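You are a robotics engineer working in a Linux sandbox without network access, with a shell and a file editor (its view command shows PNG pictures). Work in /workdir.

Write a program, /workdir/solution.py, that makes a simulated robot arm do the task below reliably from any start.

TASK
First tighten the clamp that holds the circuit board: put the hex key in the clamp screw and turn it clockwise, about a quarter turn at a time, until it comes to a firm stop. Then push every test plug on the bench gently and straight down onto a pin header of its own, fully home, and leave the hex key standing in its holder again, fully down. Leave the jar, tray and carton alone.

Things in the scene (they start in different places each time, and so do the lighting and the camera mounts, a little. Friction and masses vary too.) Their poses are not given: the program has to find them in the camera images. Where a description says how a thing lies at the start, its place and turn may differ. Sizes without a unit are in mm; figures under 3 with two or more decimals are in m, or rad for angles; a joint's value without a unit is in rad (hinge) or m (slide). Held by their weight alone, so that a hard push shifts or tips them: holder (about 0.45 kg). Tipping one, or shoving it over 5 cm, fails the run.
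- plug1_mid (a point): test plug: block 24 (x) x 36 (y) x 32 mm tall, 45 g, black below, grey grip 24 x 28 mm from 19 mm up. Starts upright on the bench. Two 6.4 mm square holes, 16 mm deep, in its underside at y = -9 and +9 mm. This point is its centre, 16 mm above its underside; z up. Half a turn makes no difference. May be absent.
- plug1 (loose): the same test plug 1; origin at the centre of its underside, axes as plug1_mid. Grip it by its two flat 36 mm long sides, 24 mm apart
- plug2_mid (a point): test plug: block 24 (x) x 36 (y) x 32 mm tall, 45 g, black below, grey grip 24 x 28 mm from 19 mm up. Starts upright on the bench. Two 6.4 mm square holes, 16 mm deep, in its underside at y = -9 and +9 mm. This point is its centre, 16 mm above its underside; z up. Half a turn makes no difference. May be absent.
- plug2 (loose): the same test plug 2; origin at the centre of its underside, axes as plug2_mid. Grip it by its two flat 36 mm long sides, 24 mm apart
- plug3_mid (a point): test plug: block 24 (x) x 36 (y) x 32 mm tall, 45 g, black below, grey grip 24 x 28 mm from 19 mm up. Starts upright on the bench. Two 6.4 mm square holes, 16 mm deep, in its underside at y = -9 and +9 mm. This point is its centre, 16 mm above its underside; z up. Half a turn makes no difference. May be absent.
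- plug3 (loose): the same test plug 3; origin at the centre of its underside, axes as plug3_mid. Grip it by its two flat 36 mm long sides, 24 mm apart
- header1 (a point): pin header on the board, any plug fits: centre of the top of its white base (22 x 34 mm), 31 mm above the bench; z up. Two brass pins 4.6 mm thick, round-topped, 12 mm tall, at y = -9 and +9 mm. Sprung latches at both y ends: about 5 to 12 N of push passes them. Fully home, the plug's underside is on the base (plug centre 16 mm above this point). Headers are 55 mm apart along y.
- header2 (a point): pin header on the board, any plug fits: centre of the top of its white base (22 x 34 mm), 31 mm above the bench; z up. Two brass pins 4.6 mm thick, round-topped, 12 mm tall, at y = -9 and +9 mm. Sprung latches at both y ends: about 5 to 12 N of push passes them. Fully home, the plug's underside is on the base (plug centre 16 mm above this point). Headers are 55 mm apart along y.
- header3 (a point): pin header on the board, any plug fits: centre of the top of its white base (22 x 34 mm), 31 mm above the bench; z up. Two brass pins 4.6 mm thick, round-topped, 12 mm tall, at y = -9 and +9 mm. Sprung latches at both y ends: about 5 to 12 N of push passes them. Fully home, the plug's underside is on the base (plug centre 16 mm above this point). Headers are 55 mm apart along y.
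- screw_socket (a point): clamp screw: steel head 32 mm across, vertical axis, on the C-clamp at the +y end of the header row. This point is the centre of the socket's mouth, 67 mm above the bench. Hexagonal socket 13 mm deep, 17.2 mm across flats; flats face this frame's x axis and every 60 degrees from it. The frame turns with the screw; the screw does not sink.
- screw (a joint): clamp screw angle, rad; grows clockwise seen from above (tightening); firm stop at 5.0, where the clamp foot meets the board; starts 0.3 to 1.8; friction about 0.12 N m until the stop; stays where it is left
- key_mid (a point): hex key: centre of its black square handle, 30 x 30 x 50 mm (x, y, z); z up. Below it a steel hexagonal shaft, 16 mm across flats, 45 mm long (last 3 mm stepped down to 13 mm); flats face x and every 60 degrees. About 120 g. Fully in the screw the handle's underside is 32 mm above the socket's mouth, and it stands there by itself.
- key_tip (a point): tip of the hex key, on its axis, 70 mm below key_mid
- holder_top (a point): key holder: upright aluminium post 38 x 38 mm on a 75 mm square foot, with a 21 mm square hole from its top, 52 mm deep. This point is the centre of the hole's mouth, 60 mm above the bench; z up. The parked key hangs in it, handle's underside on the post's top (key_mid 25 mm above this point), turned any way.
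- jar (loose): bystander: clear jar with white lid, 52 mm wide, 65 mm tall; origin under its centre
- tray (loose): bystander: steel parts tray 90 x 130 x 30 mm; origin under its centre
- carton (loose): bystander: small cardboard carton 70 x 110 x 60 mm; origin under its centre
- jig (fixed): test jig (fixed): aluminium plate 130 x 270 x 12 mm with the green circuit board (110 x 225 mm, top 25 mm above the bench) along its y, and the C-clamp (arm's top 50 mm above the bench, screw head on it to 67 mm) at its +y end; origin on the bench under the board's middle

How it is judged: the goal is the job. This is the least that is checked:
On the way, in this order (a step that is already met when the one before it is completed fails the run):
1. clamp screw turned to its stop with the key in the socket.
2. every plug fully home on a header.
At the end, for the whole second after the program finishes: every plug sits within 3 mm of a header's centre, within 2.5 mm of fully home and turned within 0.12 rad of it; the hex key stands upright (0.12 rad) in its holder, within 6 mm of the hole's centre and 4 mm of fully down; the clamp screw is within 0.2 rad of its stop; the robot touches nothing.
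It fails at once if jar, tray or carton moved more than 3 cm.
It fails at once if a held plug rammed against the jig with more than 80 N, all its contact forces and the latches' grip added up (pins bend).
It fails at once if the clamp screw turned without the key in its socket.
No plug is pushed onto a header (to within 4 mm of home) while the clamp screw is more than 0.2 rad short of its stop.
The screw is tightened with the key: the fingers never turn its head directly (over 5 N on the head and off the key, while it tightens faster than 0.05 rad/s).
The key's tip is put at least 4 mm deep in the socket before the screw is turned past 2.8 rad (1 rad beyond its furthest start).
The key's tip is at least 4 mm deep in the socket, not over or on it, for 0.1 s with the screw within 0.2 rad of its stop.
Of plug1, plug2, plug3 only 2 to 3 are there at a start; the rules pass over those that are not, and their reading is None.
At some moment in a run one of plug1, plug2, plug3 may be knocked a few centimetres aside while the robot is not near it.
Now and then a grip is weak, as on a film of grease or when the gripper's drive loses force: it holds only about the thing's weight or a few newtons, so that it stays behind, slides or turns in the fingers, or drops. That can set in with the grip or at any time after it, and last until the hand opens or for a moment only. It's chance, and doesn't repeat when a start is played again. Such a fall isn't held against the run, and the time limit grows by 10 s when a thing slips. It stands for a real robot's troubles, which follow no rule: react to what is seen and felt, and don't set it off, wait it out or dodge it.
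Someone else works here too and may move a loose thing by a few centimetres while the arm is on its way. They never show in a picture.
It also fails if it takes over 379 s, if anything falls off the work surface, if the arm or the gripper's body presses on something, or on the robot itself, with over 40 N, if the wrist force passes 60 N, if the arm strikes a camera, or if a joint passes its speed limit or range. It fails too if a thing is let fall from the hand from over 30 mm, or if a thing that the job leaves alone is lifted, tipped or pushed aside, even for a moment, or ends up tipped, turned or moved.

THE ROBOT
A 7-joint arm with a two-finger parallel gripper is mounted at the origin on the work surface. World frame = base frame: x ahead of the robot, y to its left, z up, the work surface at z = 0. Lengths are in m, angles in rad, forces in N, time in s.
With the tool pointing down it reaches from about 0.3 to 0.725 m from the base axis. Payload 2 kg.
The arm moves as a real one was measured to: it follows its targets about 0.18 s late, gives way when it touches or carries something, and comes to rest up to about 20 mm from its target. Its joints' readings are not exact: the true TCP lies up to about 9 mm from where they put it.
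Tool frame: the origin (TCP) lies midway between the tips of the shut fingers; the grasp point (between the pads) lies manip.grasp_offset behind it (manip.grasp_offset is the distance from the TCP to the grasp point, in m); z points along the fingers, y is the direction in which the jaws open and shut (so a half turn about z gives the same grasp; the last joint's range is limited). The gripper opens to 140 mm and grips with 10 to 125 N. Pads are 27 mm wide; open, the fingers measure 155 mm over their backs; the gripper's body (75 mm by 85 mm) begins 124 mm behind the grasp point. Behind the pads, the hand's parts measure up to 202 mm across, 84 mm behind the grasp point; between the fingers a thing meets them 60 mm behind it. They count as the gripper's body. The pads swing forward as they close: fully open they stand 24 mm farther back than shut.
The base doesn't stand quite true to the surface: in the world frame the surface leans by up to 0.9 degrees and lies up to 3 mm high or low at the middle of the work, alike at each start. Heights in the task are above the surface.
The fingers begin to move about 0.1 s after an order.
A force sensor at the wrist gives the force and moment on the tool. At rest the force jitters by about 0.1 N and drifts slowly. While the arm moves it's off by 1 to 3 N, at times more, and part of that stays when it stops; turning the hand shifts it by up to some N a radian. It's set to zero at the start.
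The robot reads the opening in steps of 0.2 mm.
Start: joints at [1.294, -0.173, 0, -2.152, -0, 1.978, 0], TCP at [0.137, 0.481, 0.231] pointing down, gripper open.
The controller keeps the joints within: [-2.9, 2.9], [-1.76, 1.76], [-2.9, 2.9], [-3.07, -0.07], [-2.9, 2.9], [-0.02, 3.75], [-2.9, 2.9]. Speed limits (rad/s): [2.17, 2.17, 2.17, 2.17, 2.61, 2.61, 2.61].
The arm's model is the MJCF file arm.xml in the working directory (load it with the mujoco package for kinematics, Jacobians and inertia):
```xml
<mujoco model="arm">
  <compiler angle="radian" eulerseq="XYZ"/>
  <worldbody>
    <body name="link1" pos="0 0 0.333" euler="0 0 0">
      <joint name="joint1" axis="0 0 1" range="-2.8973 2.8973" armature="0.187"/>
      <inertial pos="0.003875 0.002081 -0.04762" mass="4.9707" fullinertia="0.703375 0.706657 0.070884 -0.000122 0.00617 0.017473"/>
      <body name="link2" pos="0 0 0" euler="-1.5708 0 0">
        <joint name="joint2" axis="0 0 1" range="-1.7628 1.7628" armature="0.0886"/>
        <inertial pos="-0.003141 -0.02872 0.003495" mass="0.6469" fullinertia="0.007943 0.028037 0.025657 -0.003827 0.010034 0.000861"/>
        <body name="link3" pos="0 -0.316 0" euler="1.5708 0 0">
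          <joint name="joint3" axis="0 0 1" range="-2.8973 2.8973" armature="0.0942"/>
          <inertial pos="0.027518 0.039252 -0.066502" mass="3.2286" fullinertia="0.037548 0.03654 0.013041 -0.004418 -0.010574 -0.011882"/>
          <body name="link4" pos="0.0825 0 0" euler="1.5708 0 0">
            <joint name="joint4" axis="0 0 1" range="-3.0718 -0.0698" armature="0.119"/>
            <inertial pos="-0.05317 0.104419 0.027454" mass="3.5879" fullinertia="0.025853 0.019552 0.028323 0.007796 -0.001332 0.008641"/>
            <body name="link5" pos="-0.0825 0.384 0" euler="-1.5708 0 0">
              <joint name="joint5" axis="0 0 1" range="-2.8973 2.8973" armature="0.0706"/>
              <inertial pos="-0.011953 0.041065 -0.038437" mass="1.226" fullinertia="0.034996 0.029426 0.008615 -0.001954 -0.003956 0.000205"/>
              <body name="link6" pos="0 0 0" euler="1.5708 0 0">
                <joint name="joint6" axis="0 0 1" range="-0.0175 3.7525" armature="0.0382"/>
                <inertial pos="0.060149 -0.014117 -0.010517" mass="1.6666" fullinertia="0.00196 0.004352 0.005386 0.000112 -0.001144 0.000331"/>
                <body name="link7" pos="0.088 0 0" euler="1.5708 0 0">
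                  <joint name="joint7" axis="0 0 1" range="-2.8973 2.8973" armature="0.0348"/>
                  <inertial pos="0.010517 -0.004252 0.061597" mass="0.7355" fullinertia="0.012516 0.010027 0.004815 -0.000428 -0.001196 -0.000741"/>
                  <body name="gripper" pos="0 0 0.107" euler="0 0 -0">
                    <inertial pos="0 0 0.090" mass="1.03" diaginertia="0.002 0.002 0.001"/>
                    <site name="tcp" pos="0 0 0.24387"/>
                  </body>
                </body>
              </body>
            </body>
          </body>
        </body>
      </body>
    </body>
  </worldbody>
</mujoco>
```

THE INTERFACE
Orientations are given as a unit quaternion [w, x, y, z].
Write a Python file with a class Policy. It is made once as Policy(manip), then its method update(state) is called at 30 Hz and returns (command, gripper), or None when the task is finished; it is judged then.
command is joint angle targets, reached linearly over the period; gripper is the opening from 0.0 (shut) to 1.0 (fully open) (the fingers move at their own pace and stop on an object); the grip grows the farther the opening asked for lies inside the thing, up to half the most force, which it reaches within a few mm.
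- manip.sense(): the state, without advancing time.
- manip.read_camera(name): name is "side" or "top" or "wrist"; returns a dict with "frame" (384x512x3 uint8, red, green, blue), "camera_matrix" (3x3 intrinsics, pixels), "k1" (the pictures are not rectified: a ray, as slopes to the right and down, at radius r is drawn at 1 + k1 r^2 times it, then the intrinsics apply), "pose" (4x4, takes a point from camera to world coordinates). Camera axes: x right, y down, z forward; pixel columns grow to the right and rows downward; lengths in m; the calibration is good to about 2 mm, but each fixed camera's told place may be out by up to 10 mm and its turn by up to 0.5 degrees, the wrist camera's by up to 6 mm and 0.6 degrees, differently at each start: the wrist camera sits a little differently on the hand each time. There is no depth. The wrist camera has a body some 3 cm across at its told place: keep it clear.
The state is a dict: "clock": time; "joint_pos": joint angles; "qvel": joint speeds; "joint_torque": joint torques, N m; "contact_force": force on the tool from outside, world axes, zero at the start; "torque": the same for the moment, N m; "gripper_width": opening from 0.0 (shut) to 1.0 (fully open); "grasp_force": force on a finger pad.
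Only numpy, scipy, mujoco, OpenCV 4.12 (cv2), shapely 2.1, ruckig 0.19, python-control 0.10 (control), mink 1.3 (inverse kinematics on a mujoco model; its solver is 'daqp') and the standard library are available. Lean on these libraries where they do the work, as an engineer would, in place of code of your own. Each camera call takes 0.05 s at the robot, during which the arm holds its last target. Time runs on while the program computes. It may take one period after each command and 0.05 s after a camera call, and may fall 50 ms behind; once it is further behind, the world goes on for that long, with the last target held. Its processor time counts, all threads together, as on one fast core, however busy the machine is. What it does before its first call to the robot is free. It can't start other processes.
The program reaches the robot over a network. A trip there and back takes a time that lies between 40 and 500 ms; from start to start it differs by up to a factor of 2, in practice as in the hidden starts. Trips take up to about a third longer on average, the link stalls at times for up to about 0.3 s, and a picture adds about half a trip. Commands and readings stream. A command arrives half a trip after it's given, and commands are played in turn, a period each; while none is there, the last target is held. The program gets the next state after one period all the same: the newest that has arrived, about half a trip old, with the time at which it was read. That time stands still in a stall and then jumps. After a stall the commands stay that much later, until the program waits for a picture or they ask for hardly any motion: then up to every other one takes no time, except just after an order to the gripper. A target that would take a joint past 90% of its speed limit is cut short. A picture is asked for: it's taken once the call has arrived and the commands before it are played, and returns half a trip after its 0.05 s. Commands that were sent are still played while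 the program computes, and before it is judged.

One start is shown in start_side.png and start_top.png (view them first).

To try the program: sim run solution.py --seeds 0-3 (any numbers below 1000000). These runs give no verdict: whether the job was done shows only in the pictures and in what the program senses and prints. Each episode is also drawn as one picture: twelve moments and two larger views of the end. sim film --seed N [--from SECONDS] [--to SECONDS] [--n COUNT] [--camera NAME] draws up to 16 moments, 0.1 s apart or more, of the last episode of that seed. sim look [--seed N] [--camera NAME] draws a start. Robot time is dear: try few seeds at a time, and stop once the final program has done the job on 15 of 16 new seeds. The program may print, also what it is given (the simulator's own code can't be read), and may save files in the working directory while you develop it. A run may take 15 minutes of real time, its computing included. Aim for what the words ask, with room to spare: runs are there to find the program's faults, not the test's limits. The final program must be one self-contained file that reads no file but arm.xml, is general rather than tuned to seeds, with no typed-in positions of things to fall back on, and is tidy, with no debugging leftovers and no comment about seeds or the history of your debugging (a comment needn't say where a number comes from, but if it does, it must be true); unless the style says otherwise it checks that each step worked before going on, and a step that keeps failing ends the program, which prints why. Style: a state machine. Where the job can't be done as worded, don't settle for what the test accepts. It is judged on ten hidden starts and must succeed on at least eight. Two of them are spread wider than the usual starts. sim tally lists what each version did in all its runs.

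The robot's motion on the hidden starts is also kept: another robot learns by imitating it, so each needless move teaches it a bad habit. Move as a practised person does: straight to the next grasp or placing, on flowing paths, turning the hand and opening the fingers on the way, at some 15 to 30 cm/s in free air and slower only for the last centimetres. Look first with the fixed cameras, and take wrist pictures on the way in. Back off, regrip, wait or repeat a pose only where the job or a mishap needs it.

View /workdir/start_side.png

View /workdir/start_top.png

```bash
cd /workdir; ls -la; sim --help; sim run --help; sim look --help; sim film --help; nproc; python -V; pip list 2>/dev/null
```

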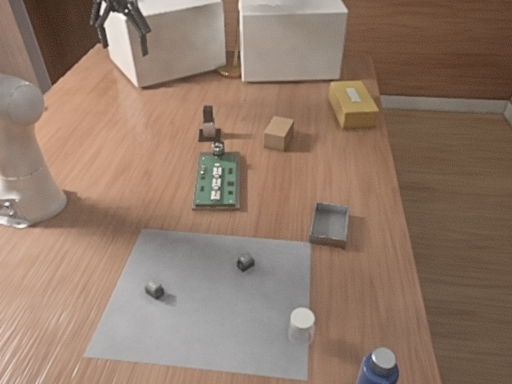

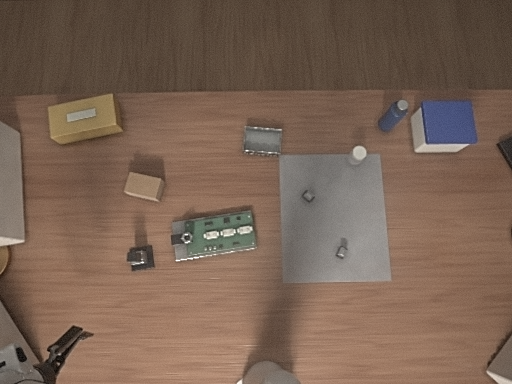

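```text
total 548
drwxr-xr-x  3 agent agent   4096 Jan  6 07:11 .
drwxr-xr-x 23 root  root    4096 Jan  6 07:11 ..
-rw-r--r--  1 agent agent   2537 Jan  1  1970 arm.xml
drwxr-xr-x  2 agent agent   4096 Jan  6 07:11 pics
-rw-r--r--  1 agent agent 261020 Jan  1  1970 start_side.png
-rw-r--r--  1 agent agent 278851 Jan  1  1970 start_top.png
usage: sim [-h] {run,look,film,tally} ...

positional arguments:
  {run,look,film,tally}

options:
  -h, --help            show this help message and exit
usage: sim run [-h] [--seeds SEEDS] [--film] program

positional arguments:
  program

options:
  -h, --help     show this help message and exit
  --seeds SEEDS
  --film
usage: sim look [-h] [--seed SEED] [--camera CAMERA]

options:
  -h, --help       show this help message and exit
  --seed SEED
  --camera CAMERA
usage: sim film [-h] [--seed SEED] [--from START] [--to STOP] [--n N]
                [--camera CAMERA]

options:
  -h, --help       show this help message and exit
  --seed SEED
  --from START
  --to STOP
  --n N
  --camera CAMERA
4
Python 3.13.15
```

```bash
cd /workdir; sim tally; for s in 0 1 2 3; do sim look --seed $s; done; sim look --seed 0 --camera wrist; ls -la pics
```

```text
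no runs yet
picture: /workdir/pics/look_1.png
picture: /workdir/pics/look_2.png
picture: /workdir/pics/look_3.png
picture: /workdir/pics/look_4.png
picture: /workdir/pics/look_5.png
total 1288
drwxr-xr-x 2 agent agent   4096 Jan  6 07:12 .
drwxr-xr-x 3 agent agent   4096 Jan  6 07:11 ..
-rw-r--r-- 1 agent agent 265741 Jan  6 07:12 look_1.png
-rw-r--r-- 1 agent agent 262737 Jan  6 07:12 look_2.png
-rw-r--r-- 1 agent agent 264381 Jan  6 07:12 look_3.png
-rw-r--r-- 1 agent agent 263382 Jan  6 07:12 look_4.png
-rw-r--r-- 1 agent agent 242982 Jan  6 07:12 look_5.png
```

```bash
cd /workdir; for s in 0 1 2 3 4 5 6 7 8 9 10 11; do sim look --seed $s --camera top; done; for s in 4 5 6 7 8 9 10 11; do sim look --seed $s --camera side; done; python -c "
import cv2,numpy as np
L=lambda i:cv2.imread(f'pics/look_{i}.png')
print(L(1).shape)
cv2.imwrite('m_top.png',np.vstack([np.hstack([L(6+3*r+c) for c in range(3)]) for r in range(4)]))
ids=[1,2,3,4]+list(range(18,26))
cv2.imwrite('m_side.png',np.vstack([np.hstack([L(ids[3*r+c]) for c in range(3)]) for r in range(4)]))
"
```

View /workdir/m_top.png

View /workdir/m_side.png

View /workdir/pics/look_5.png

```text
picture: /workdir/pics/look_6.png
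picture: /workdir/pics/look_7.png
picture: /workdir/pics/look_8.png
picture: /workdir/pics/look_9.png
picture: /workdir/pics/look_10.png
picture: /workdir/pics/look_11.png
picture: /workdir/pics/look_12.png
picture: /workdir/pics/look_13.png
picture: /workdir/pics/look_14.png
picture: /workdir/pics/look_15.png
picture: /workdir/pics/look_16.png
picture: /workdir/pics/look_17.png
picture: /workdir/pics/look_18.png
picture: /workdir/pics/look_19.png
picture: /workdir/pics/look_20.png
picture: /workdir/pics/look_21.png
picture: /workdir/pics/look_22.png
picture: /workdir/pics/look_23.png
picture: /workdir/pics/look_24.png
picture: /workdir/pics/look_25.png
(384, 512, 3)
```

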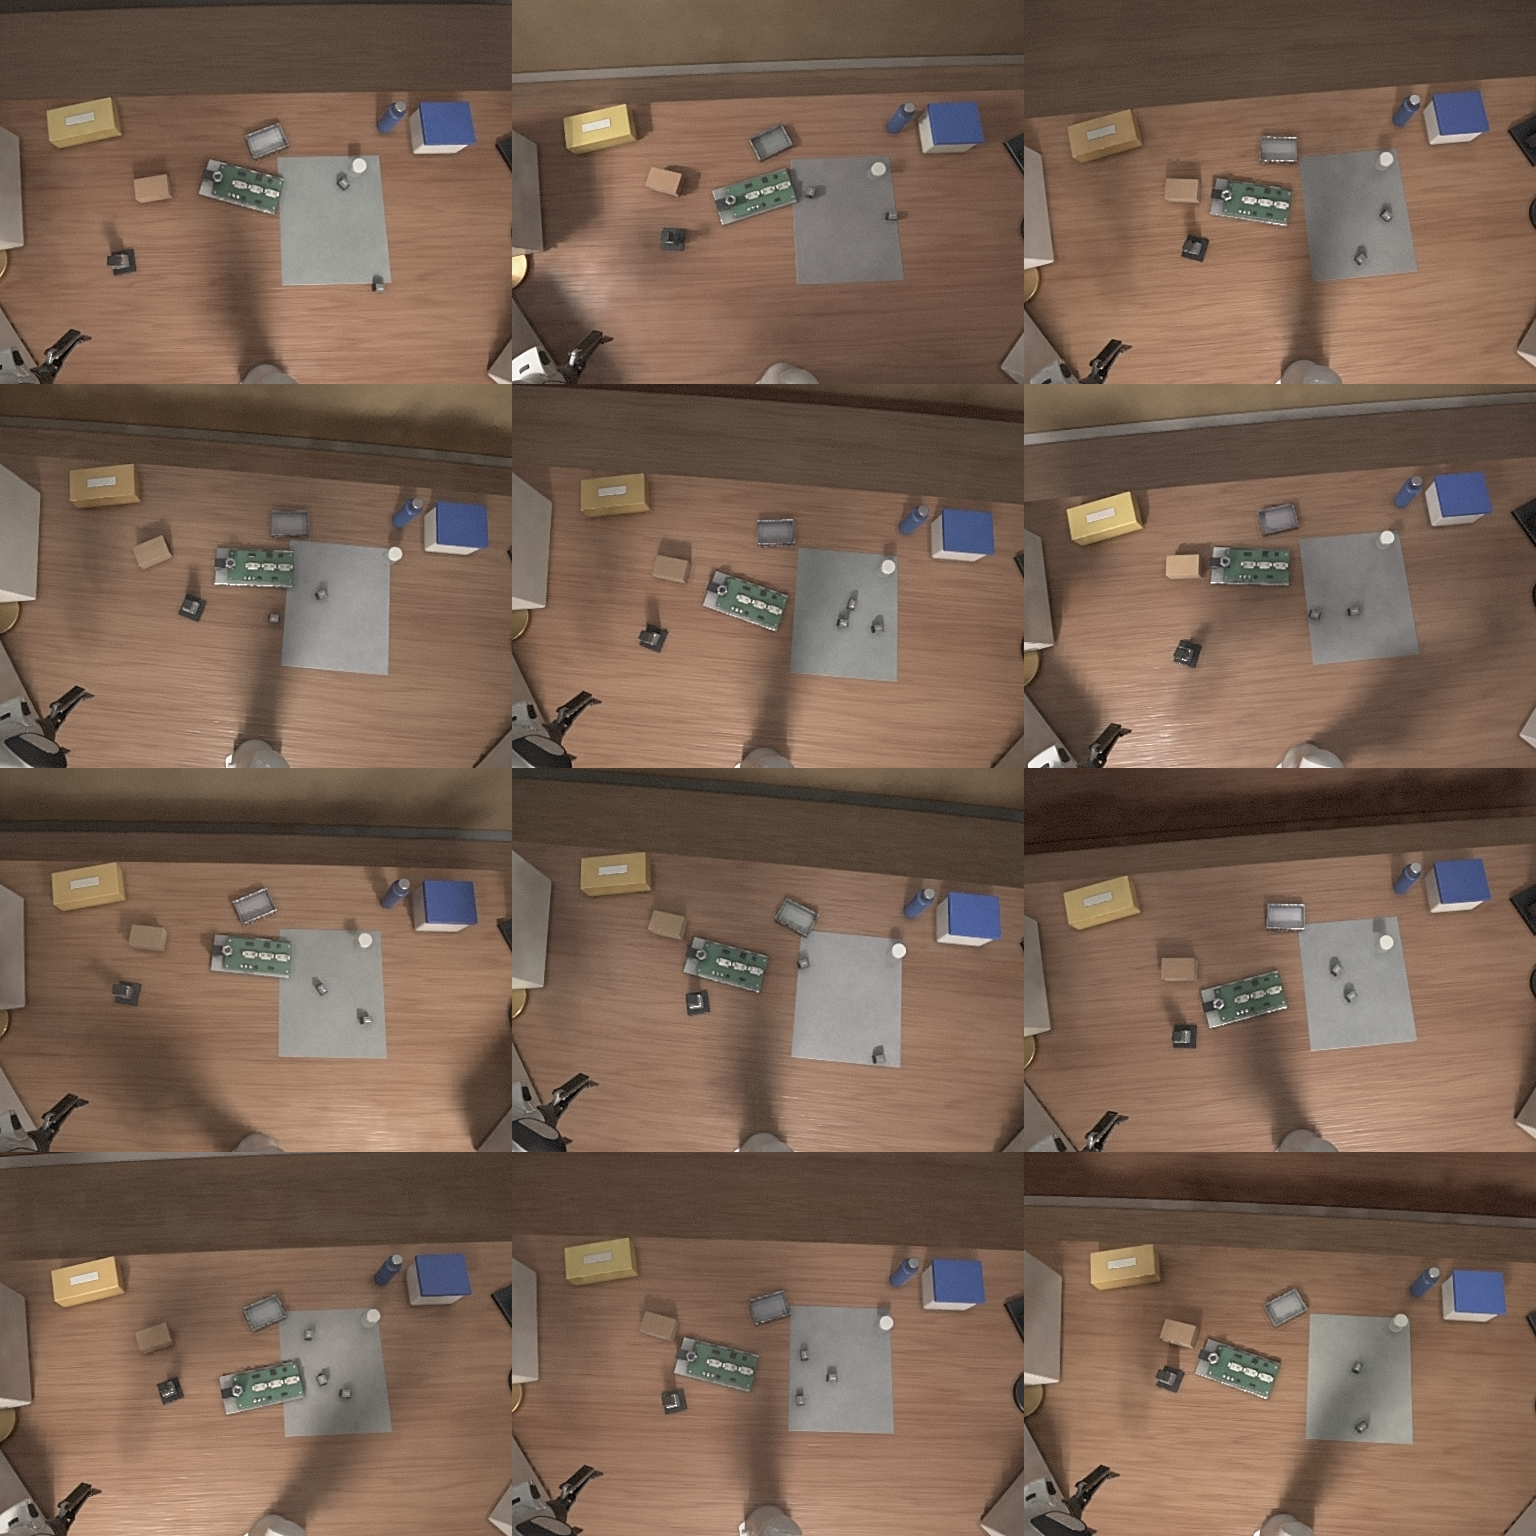

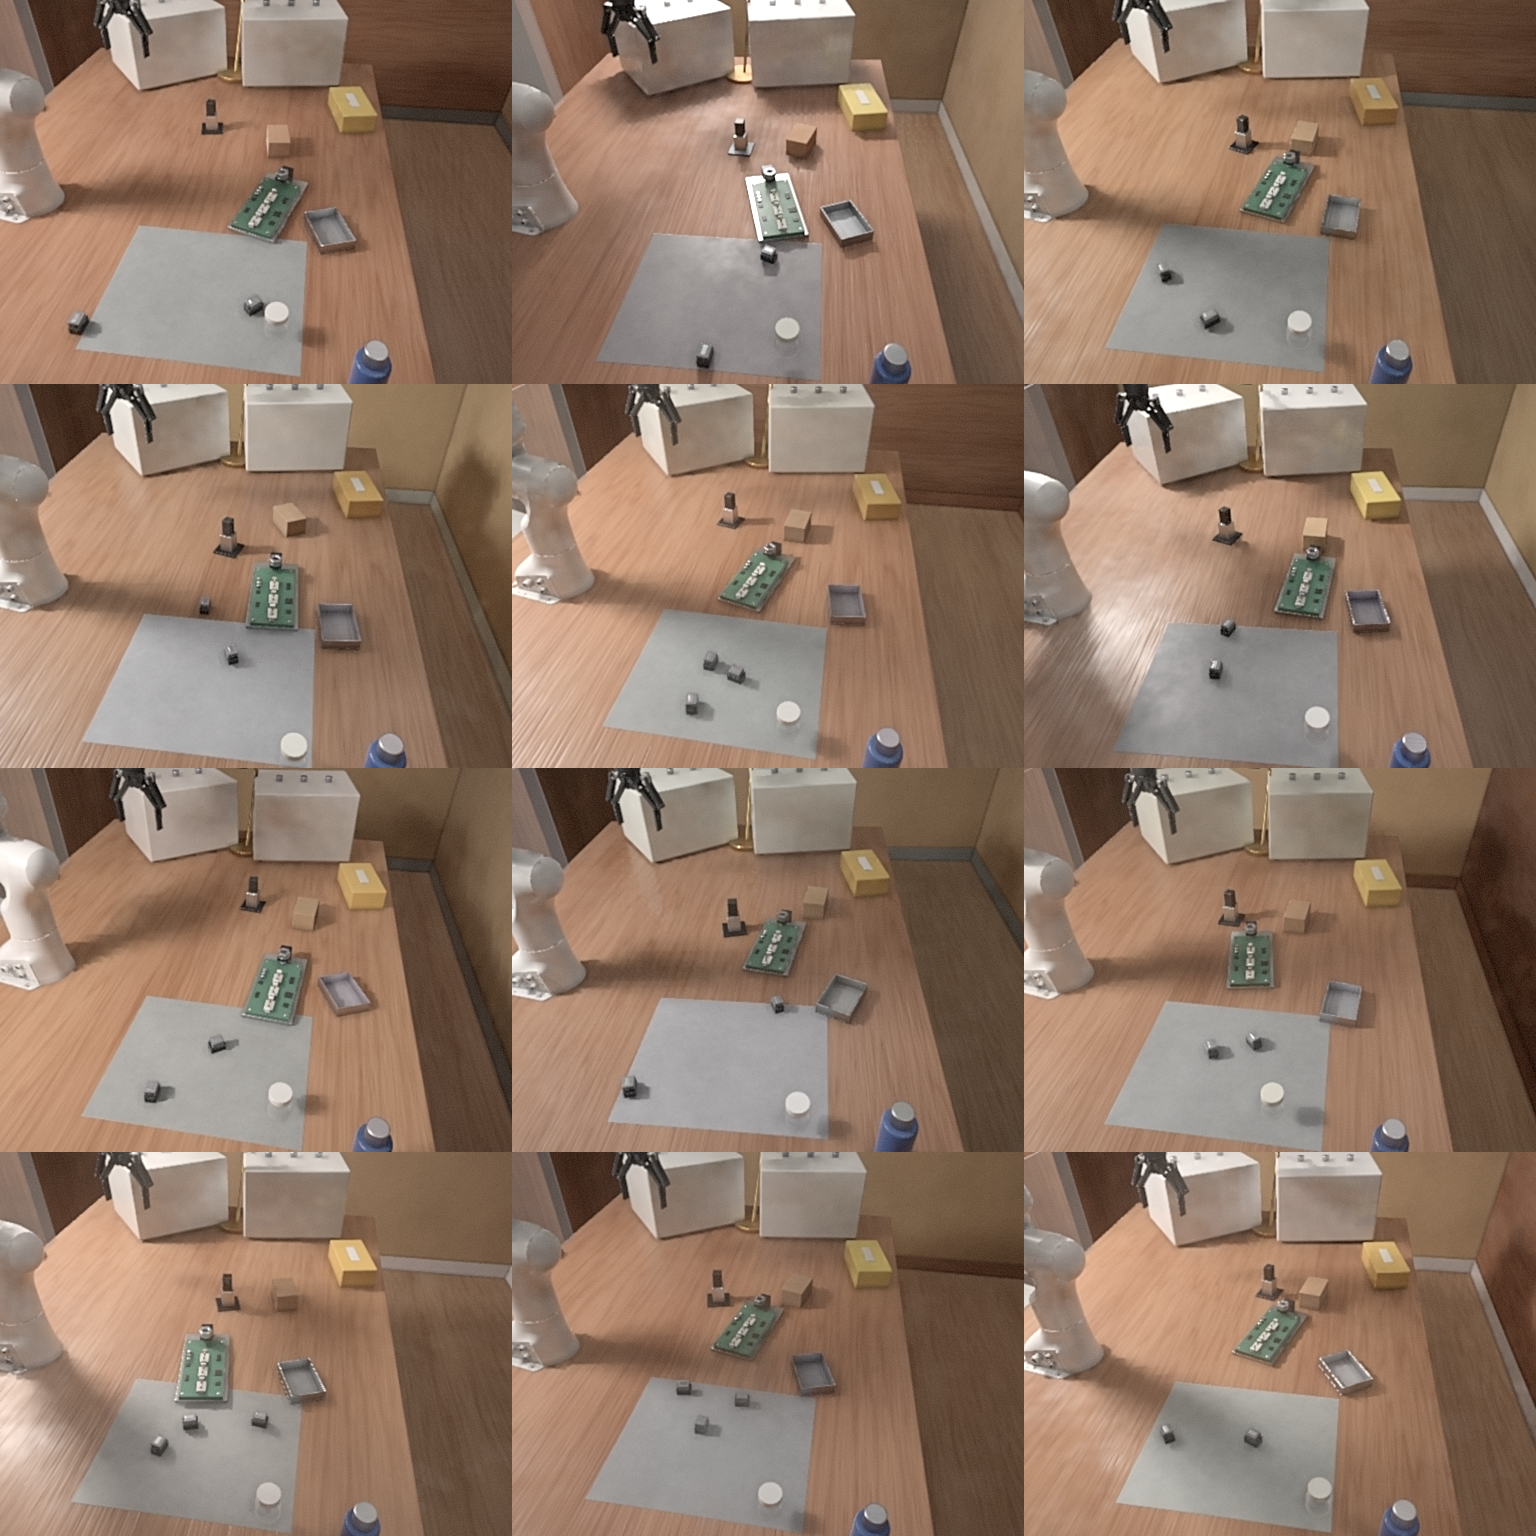

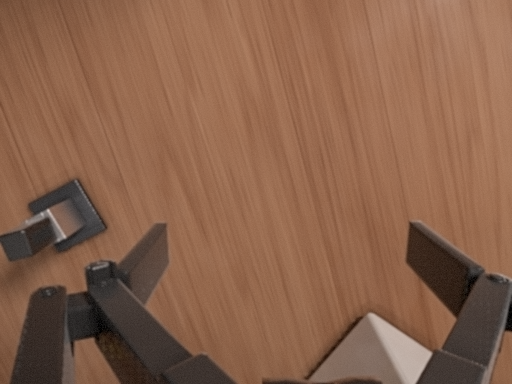

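```bash
mkdir -p /workdir/dev /workdir/data; cd /workdir; cat > dev/p0.py <<'E'
import numpy as np, pickle, os, time
class Policy:
    def __init__(s, m):
        s.m=m
        print([a for a in dir(m) if not a.startswith('_')], m.grasp_offset, os.getcwd())
        st=m.sense(); print(st)
        d={'st':st}
        for c in ('top','side','wrist'):
            d[c]=m.read_camera(c); print(c, m.sense()['clock']); 
            print(d[c]['camera_matrix'],d[c]['k1'],d[c]['pose'].round(4), list(d[c]))
        n=len([f for f in os.listdir('data') if f.startswith('s0_')])
        pickle.dump(d,open(f'data/s0_{n}_{os.getpid()}.pkl','wb'))
    def update(s,st):
        return None
E
time sim run dev/p0.py --seeds 0-1; ls data
```

```text
seed 0: ran (2.59 s)
  peaks (forces smoothed over 0.04 s; joint_speed as a share of its limit): {'wrist_N': 0.04, 'joint_speed': 0.0}
  printed:
    ['PlanningError', 'grasp_offset', 'read_camera', 'sense'] 0.0188 /workdir
    {'clock': 0.0, 'joint_pos': array([ 1.29399797e+00, -1.72414127e-01,  3.90862550e-06, -2.15507453e+00,
            1.51072003e-07,  1.97820588e+00,  3.93506659e-06]), 'qvel': array([-0.00384462, -0.00155373, -0.00303356,  0.00018189,  0.00198263,
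            0.00582601,  0.00054818]), 'joint_torque': array([ -0.30588422, -25.75491104,  -0.52966603,  24.47063003,
             0.65094367,   2.69954874,   0.09366654]), 'contact_force': array([0., 0., 0.]), 'torque': array([-0.0040353 , -0.00261018, -0.00606973]), 'grasp_force': 0.0, 'gripper_width': 1.0003142857142857}
    top 0.2667
    [[361.59879262   0.         255.18691171]
     [  0.         361.59879262 192.74543479]
     [  0.           0.           1.        ]] -0.036511689737701816 [[-2.670e-02 -9.770e-01  2.114e-01  3.633e-01]
     [-9.996e-01  2.620e-02 -5.300e-03  2.660e-02]
     [-4.000e-04 -2.115e-01 -9.774e-01  1.219e+00]
     [ 0.000e+00  0.000e+00  0.000e+00  1.000e+00]] ['frame', 'camera_matrix', 'k1', 'pose']
    side 0.7167
    [[436.57836597   0.         256.59619849]
     [  0.         436.57836597 192.38200922]
     [  0.           0.           1.        ]] 0.05398136203885456 [[ 0.9917  0.073  -0.106   0.7283]
     [ 0.1285 -0.6093  0.7824 -0.866 ]
     [-0.0075 -0.7895 -0.6137  0.7743]
     [ 0.      0.      0.      1.    ]] ['frame', 'camera_matrix', 'k1', 'pose']
    wrist 1.1417
    [[360.15430722   0.         264.43594699]
     [  0.         360.15430722 187.71096497]
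     [  0.           0.           1.        ]] -0.04694603099178757 [[-9.617e-01  2.675e-01  6.060e-02  1.269e-01]
     [ 2.742e-01  9.376e-01  2.138e-01  4.040e-01]
     [ 3.000e-04  2.222e-01 -9.750e-01  4.540e-01]
     [ 0.000e+00  0.000e+00  0.000e+00  1.000e+00]] ['frame', 'camera_matrix', 'k1', 'pose']
seed 1: ran (2.44 s)
  peaks (forces smoothed over 0.04 s; joint_speed as a share of its limit): {'wrist_N': 0.04, 'joint_speed': 0.0}
  printed:
    ['PlanningError', 'grasp_offset', 'read_camera', 'sense'] 0.0188 /workdir
    {'clock': 0.0, 'joint_pos': array([ 1.29400061e+00, -1.72411706e-01,  2.23205845e-07, -2.15507716e+00,
            8.97590060e-07,  1.97821287e+00, -1.28833748e-06]), 'qvel': array([-0.00328283, -0.00012696,  0.0042962 ,  0.00350547,  0.00246488,
            0.00290983,  0.00164885]), 'joint_torque': array([ -0.30466479, -25.74583739,  -0.52530399,  24.4814312 ,
             0.65902637,   2.70303366,   0.09352447]), 'contact_force': array([0., 0., 0.]), 'torque': array([ 0.00598967, -0.01370408,  0.00405449]), 'grasp_force': 0.0, 'gripper_width': 1.0003142857142857}
    top 0.275
    [[361.59879262   0.         255.18691171]
     [  0.         361.59879262 192.74543479]
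     [  0.           0.           1.        ]] -0.036511689737701816 [[-3.8500e-02 -9.7520e-01  2.1820e-01  3.4020e-01]
     [-9.9920e-01  3.9600e-02  3.0000e-04  3.8400e-02]
     [-9.0000e-03 -2.1800e-01 -9.7590e-01  1.2378e+00]
     [ 0.0000e+00  0.0000e+00  0.0000e+00  1.0000e+00]] ['frame', 'camera_matrix', 'k1', 'pose']
    side 0.625
    [[436.57836597   0.         256.59619849]
     [  0.         436.57836597 192.38200922]
     [  0.           0.           1.        ]] 0.05398136203885456 [[ 0.9938  0.0379 -0.1045  0.7278]
     [ 0.1051 -0.626   0.7727 -0.8517]
     [-0.0361 -0.7789 -0.6261  0.7903]
     [ 0.      0.      0.      1.    ]] ['frame', 'camera_matrix', 'k1', 'pose']
    wrist 0.9833
    [[360.15430722   0.         264.43594699]
     [  0.         360.15430722 187.71096497]
     [  0.           0.           1.        ]] -0.04694603099178757 [[-9.617e-01  2.675e-01  6.060e-02  1.269e-01]
     [ 2.742e-01  9.376e-01  2.138e-01  4.040e-01]
     [ 3.000e-04  2.222e-01 -9.750e-01  4.540e-01]
     [ 0.000e+00  0.000e+00  0.000e+00  1.000e+00]] ['frame', 'camera_matrix', 'k1', 'pose']
2 run
s0_0_2317.pkl
s0_1_2316.pkl

real	0m2.844s
user	0m0.029s
sys	0m0.000s
```

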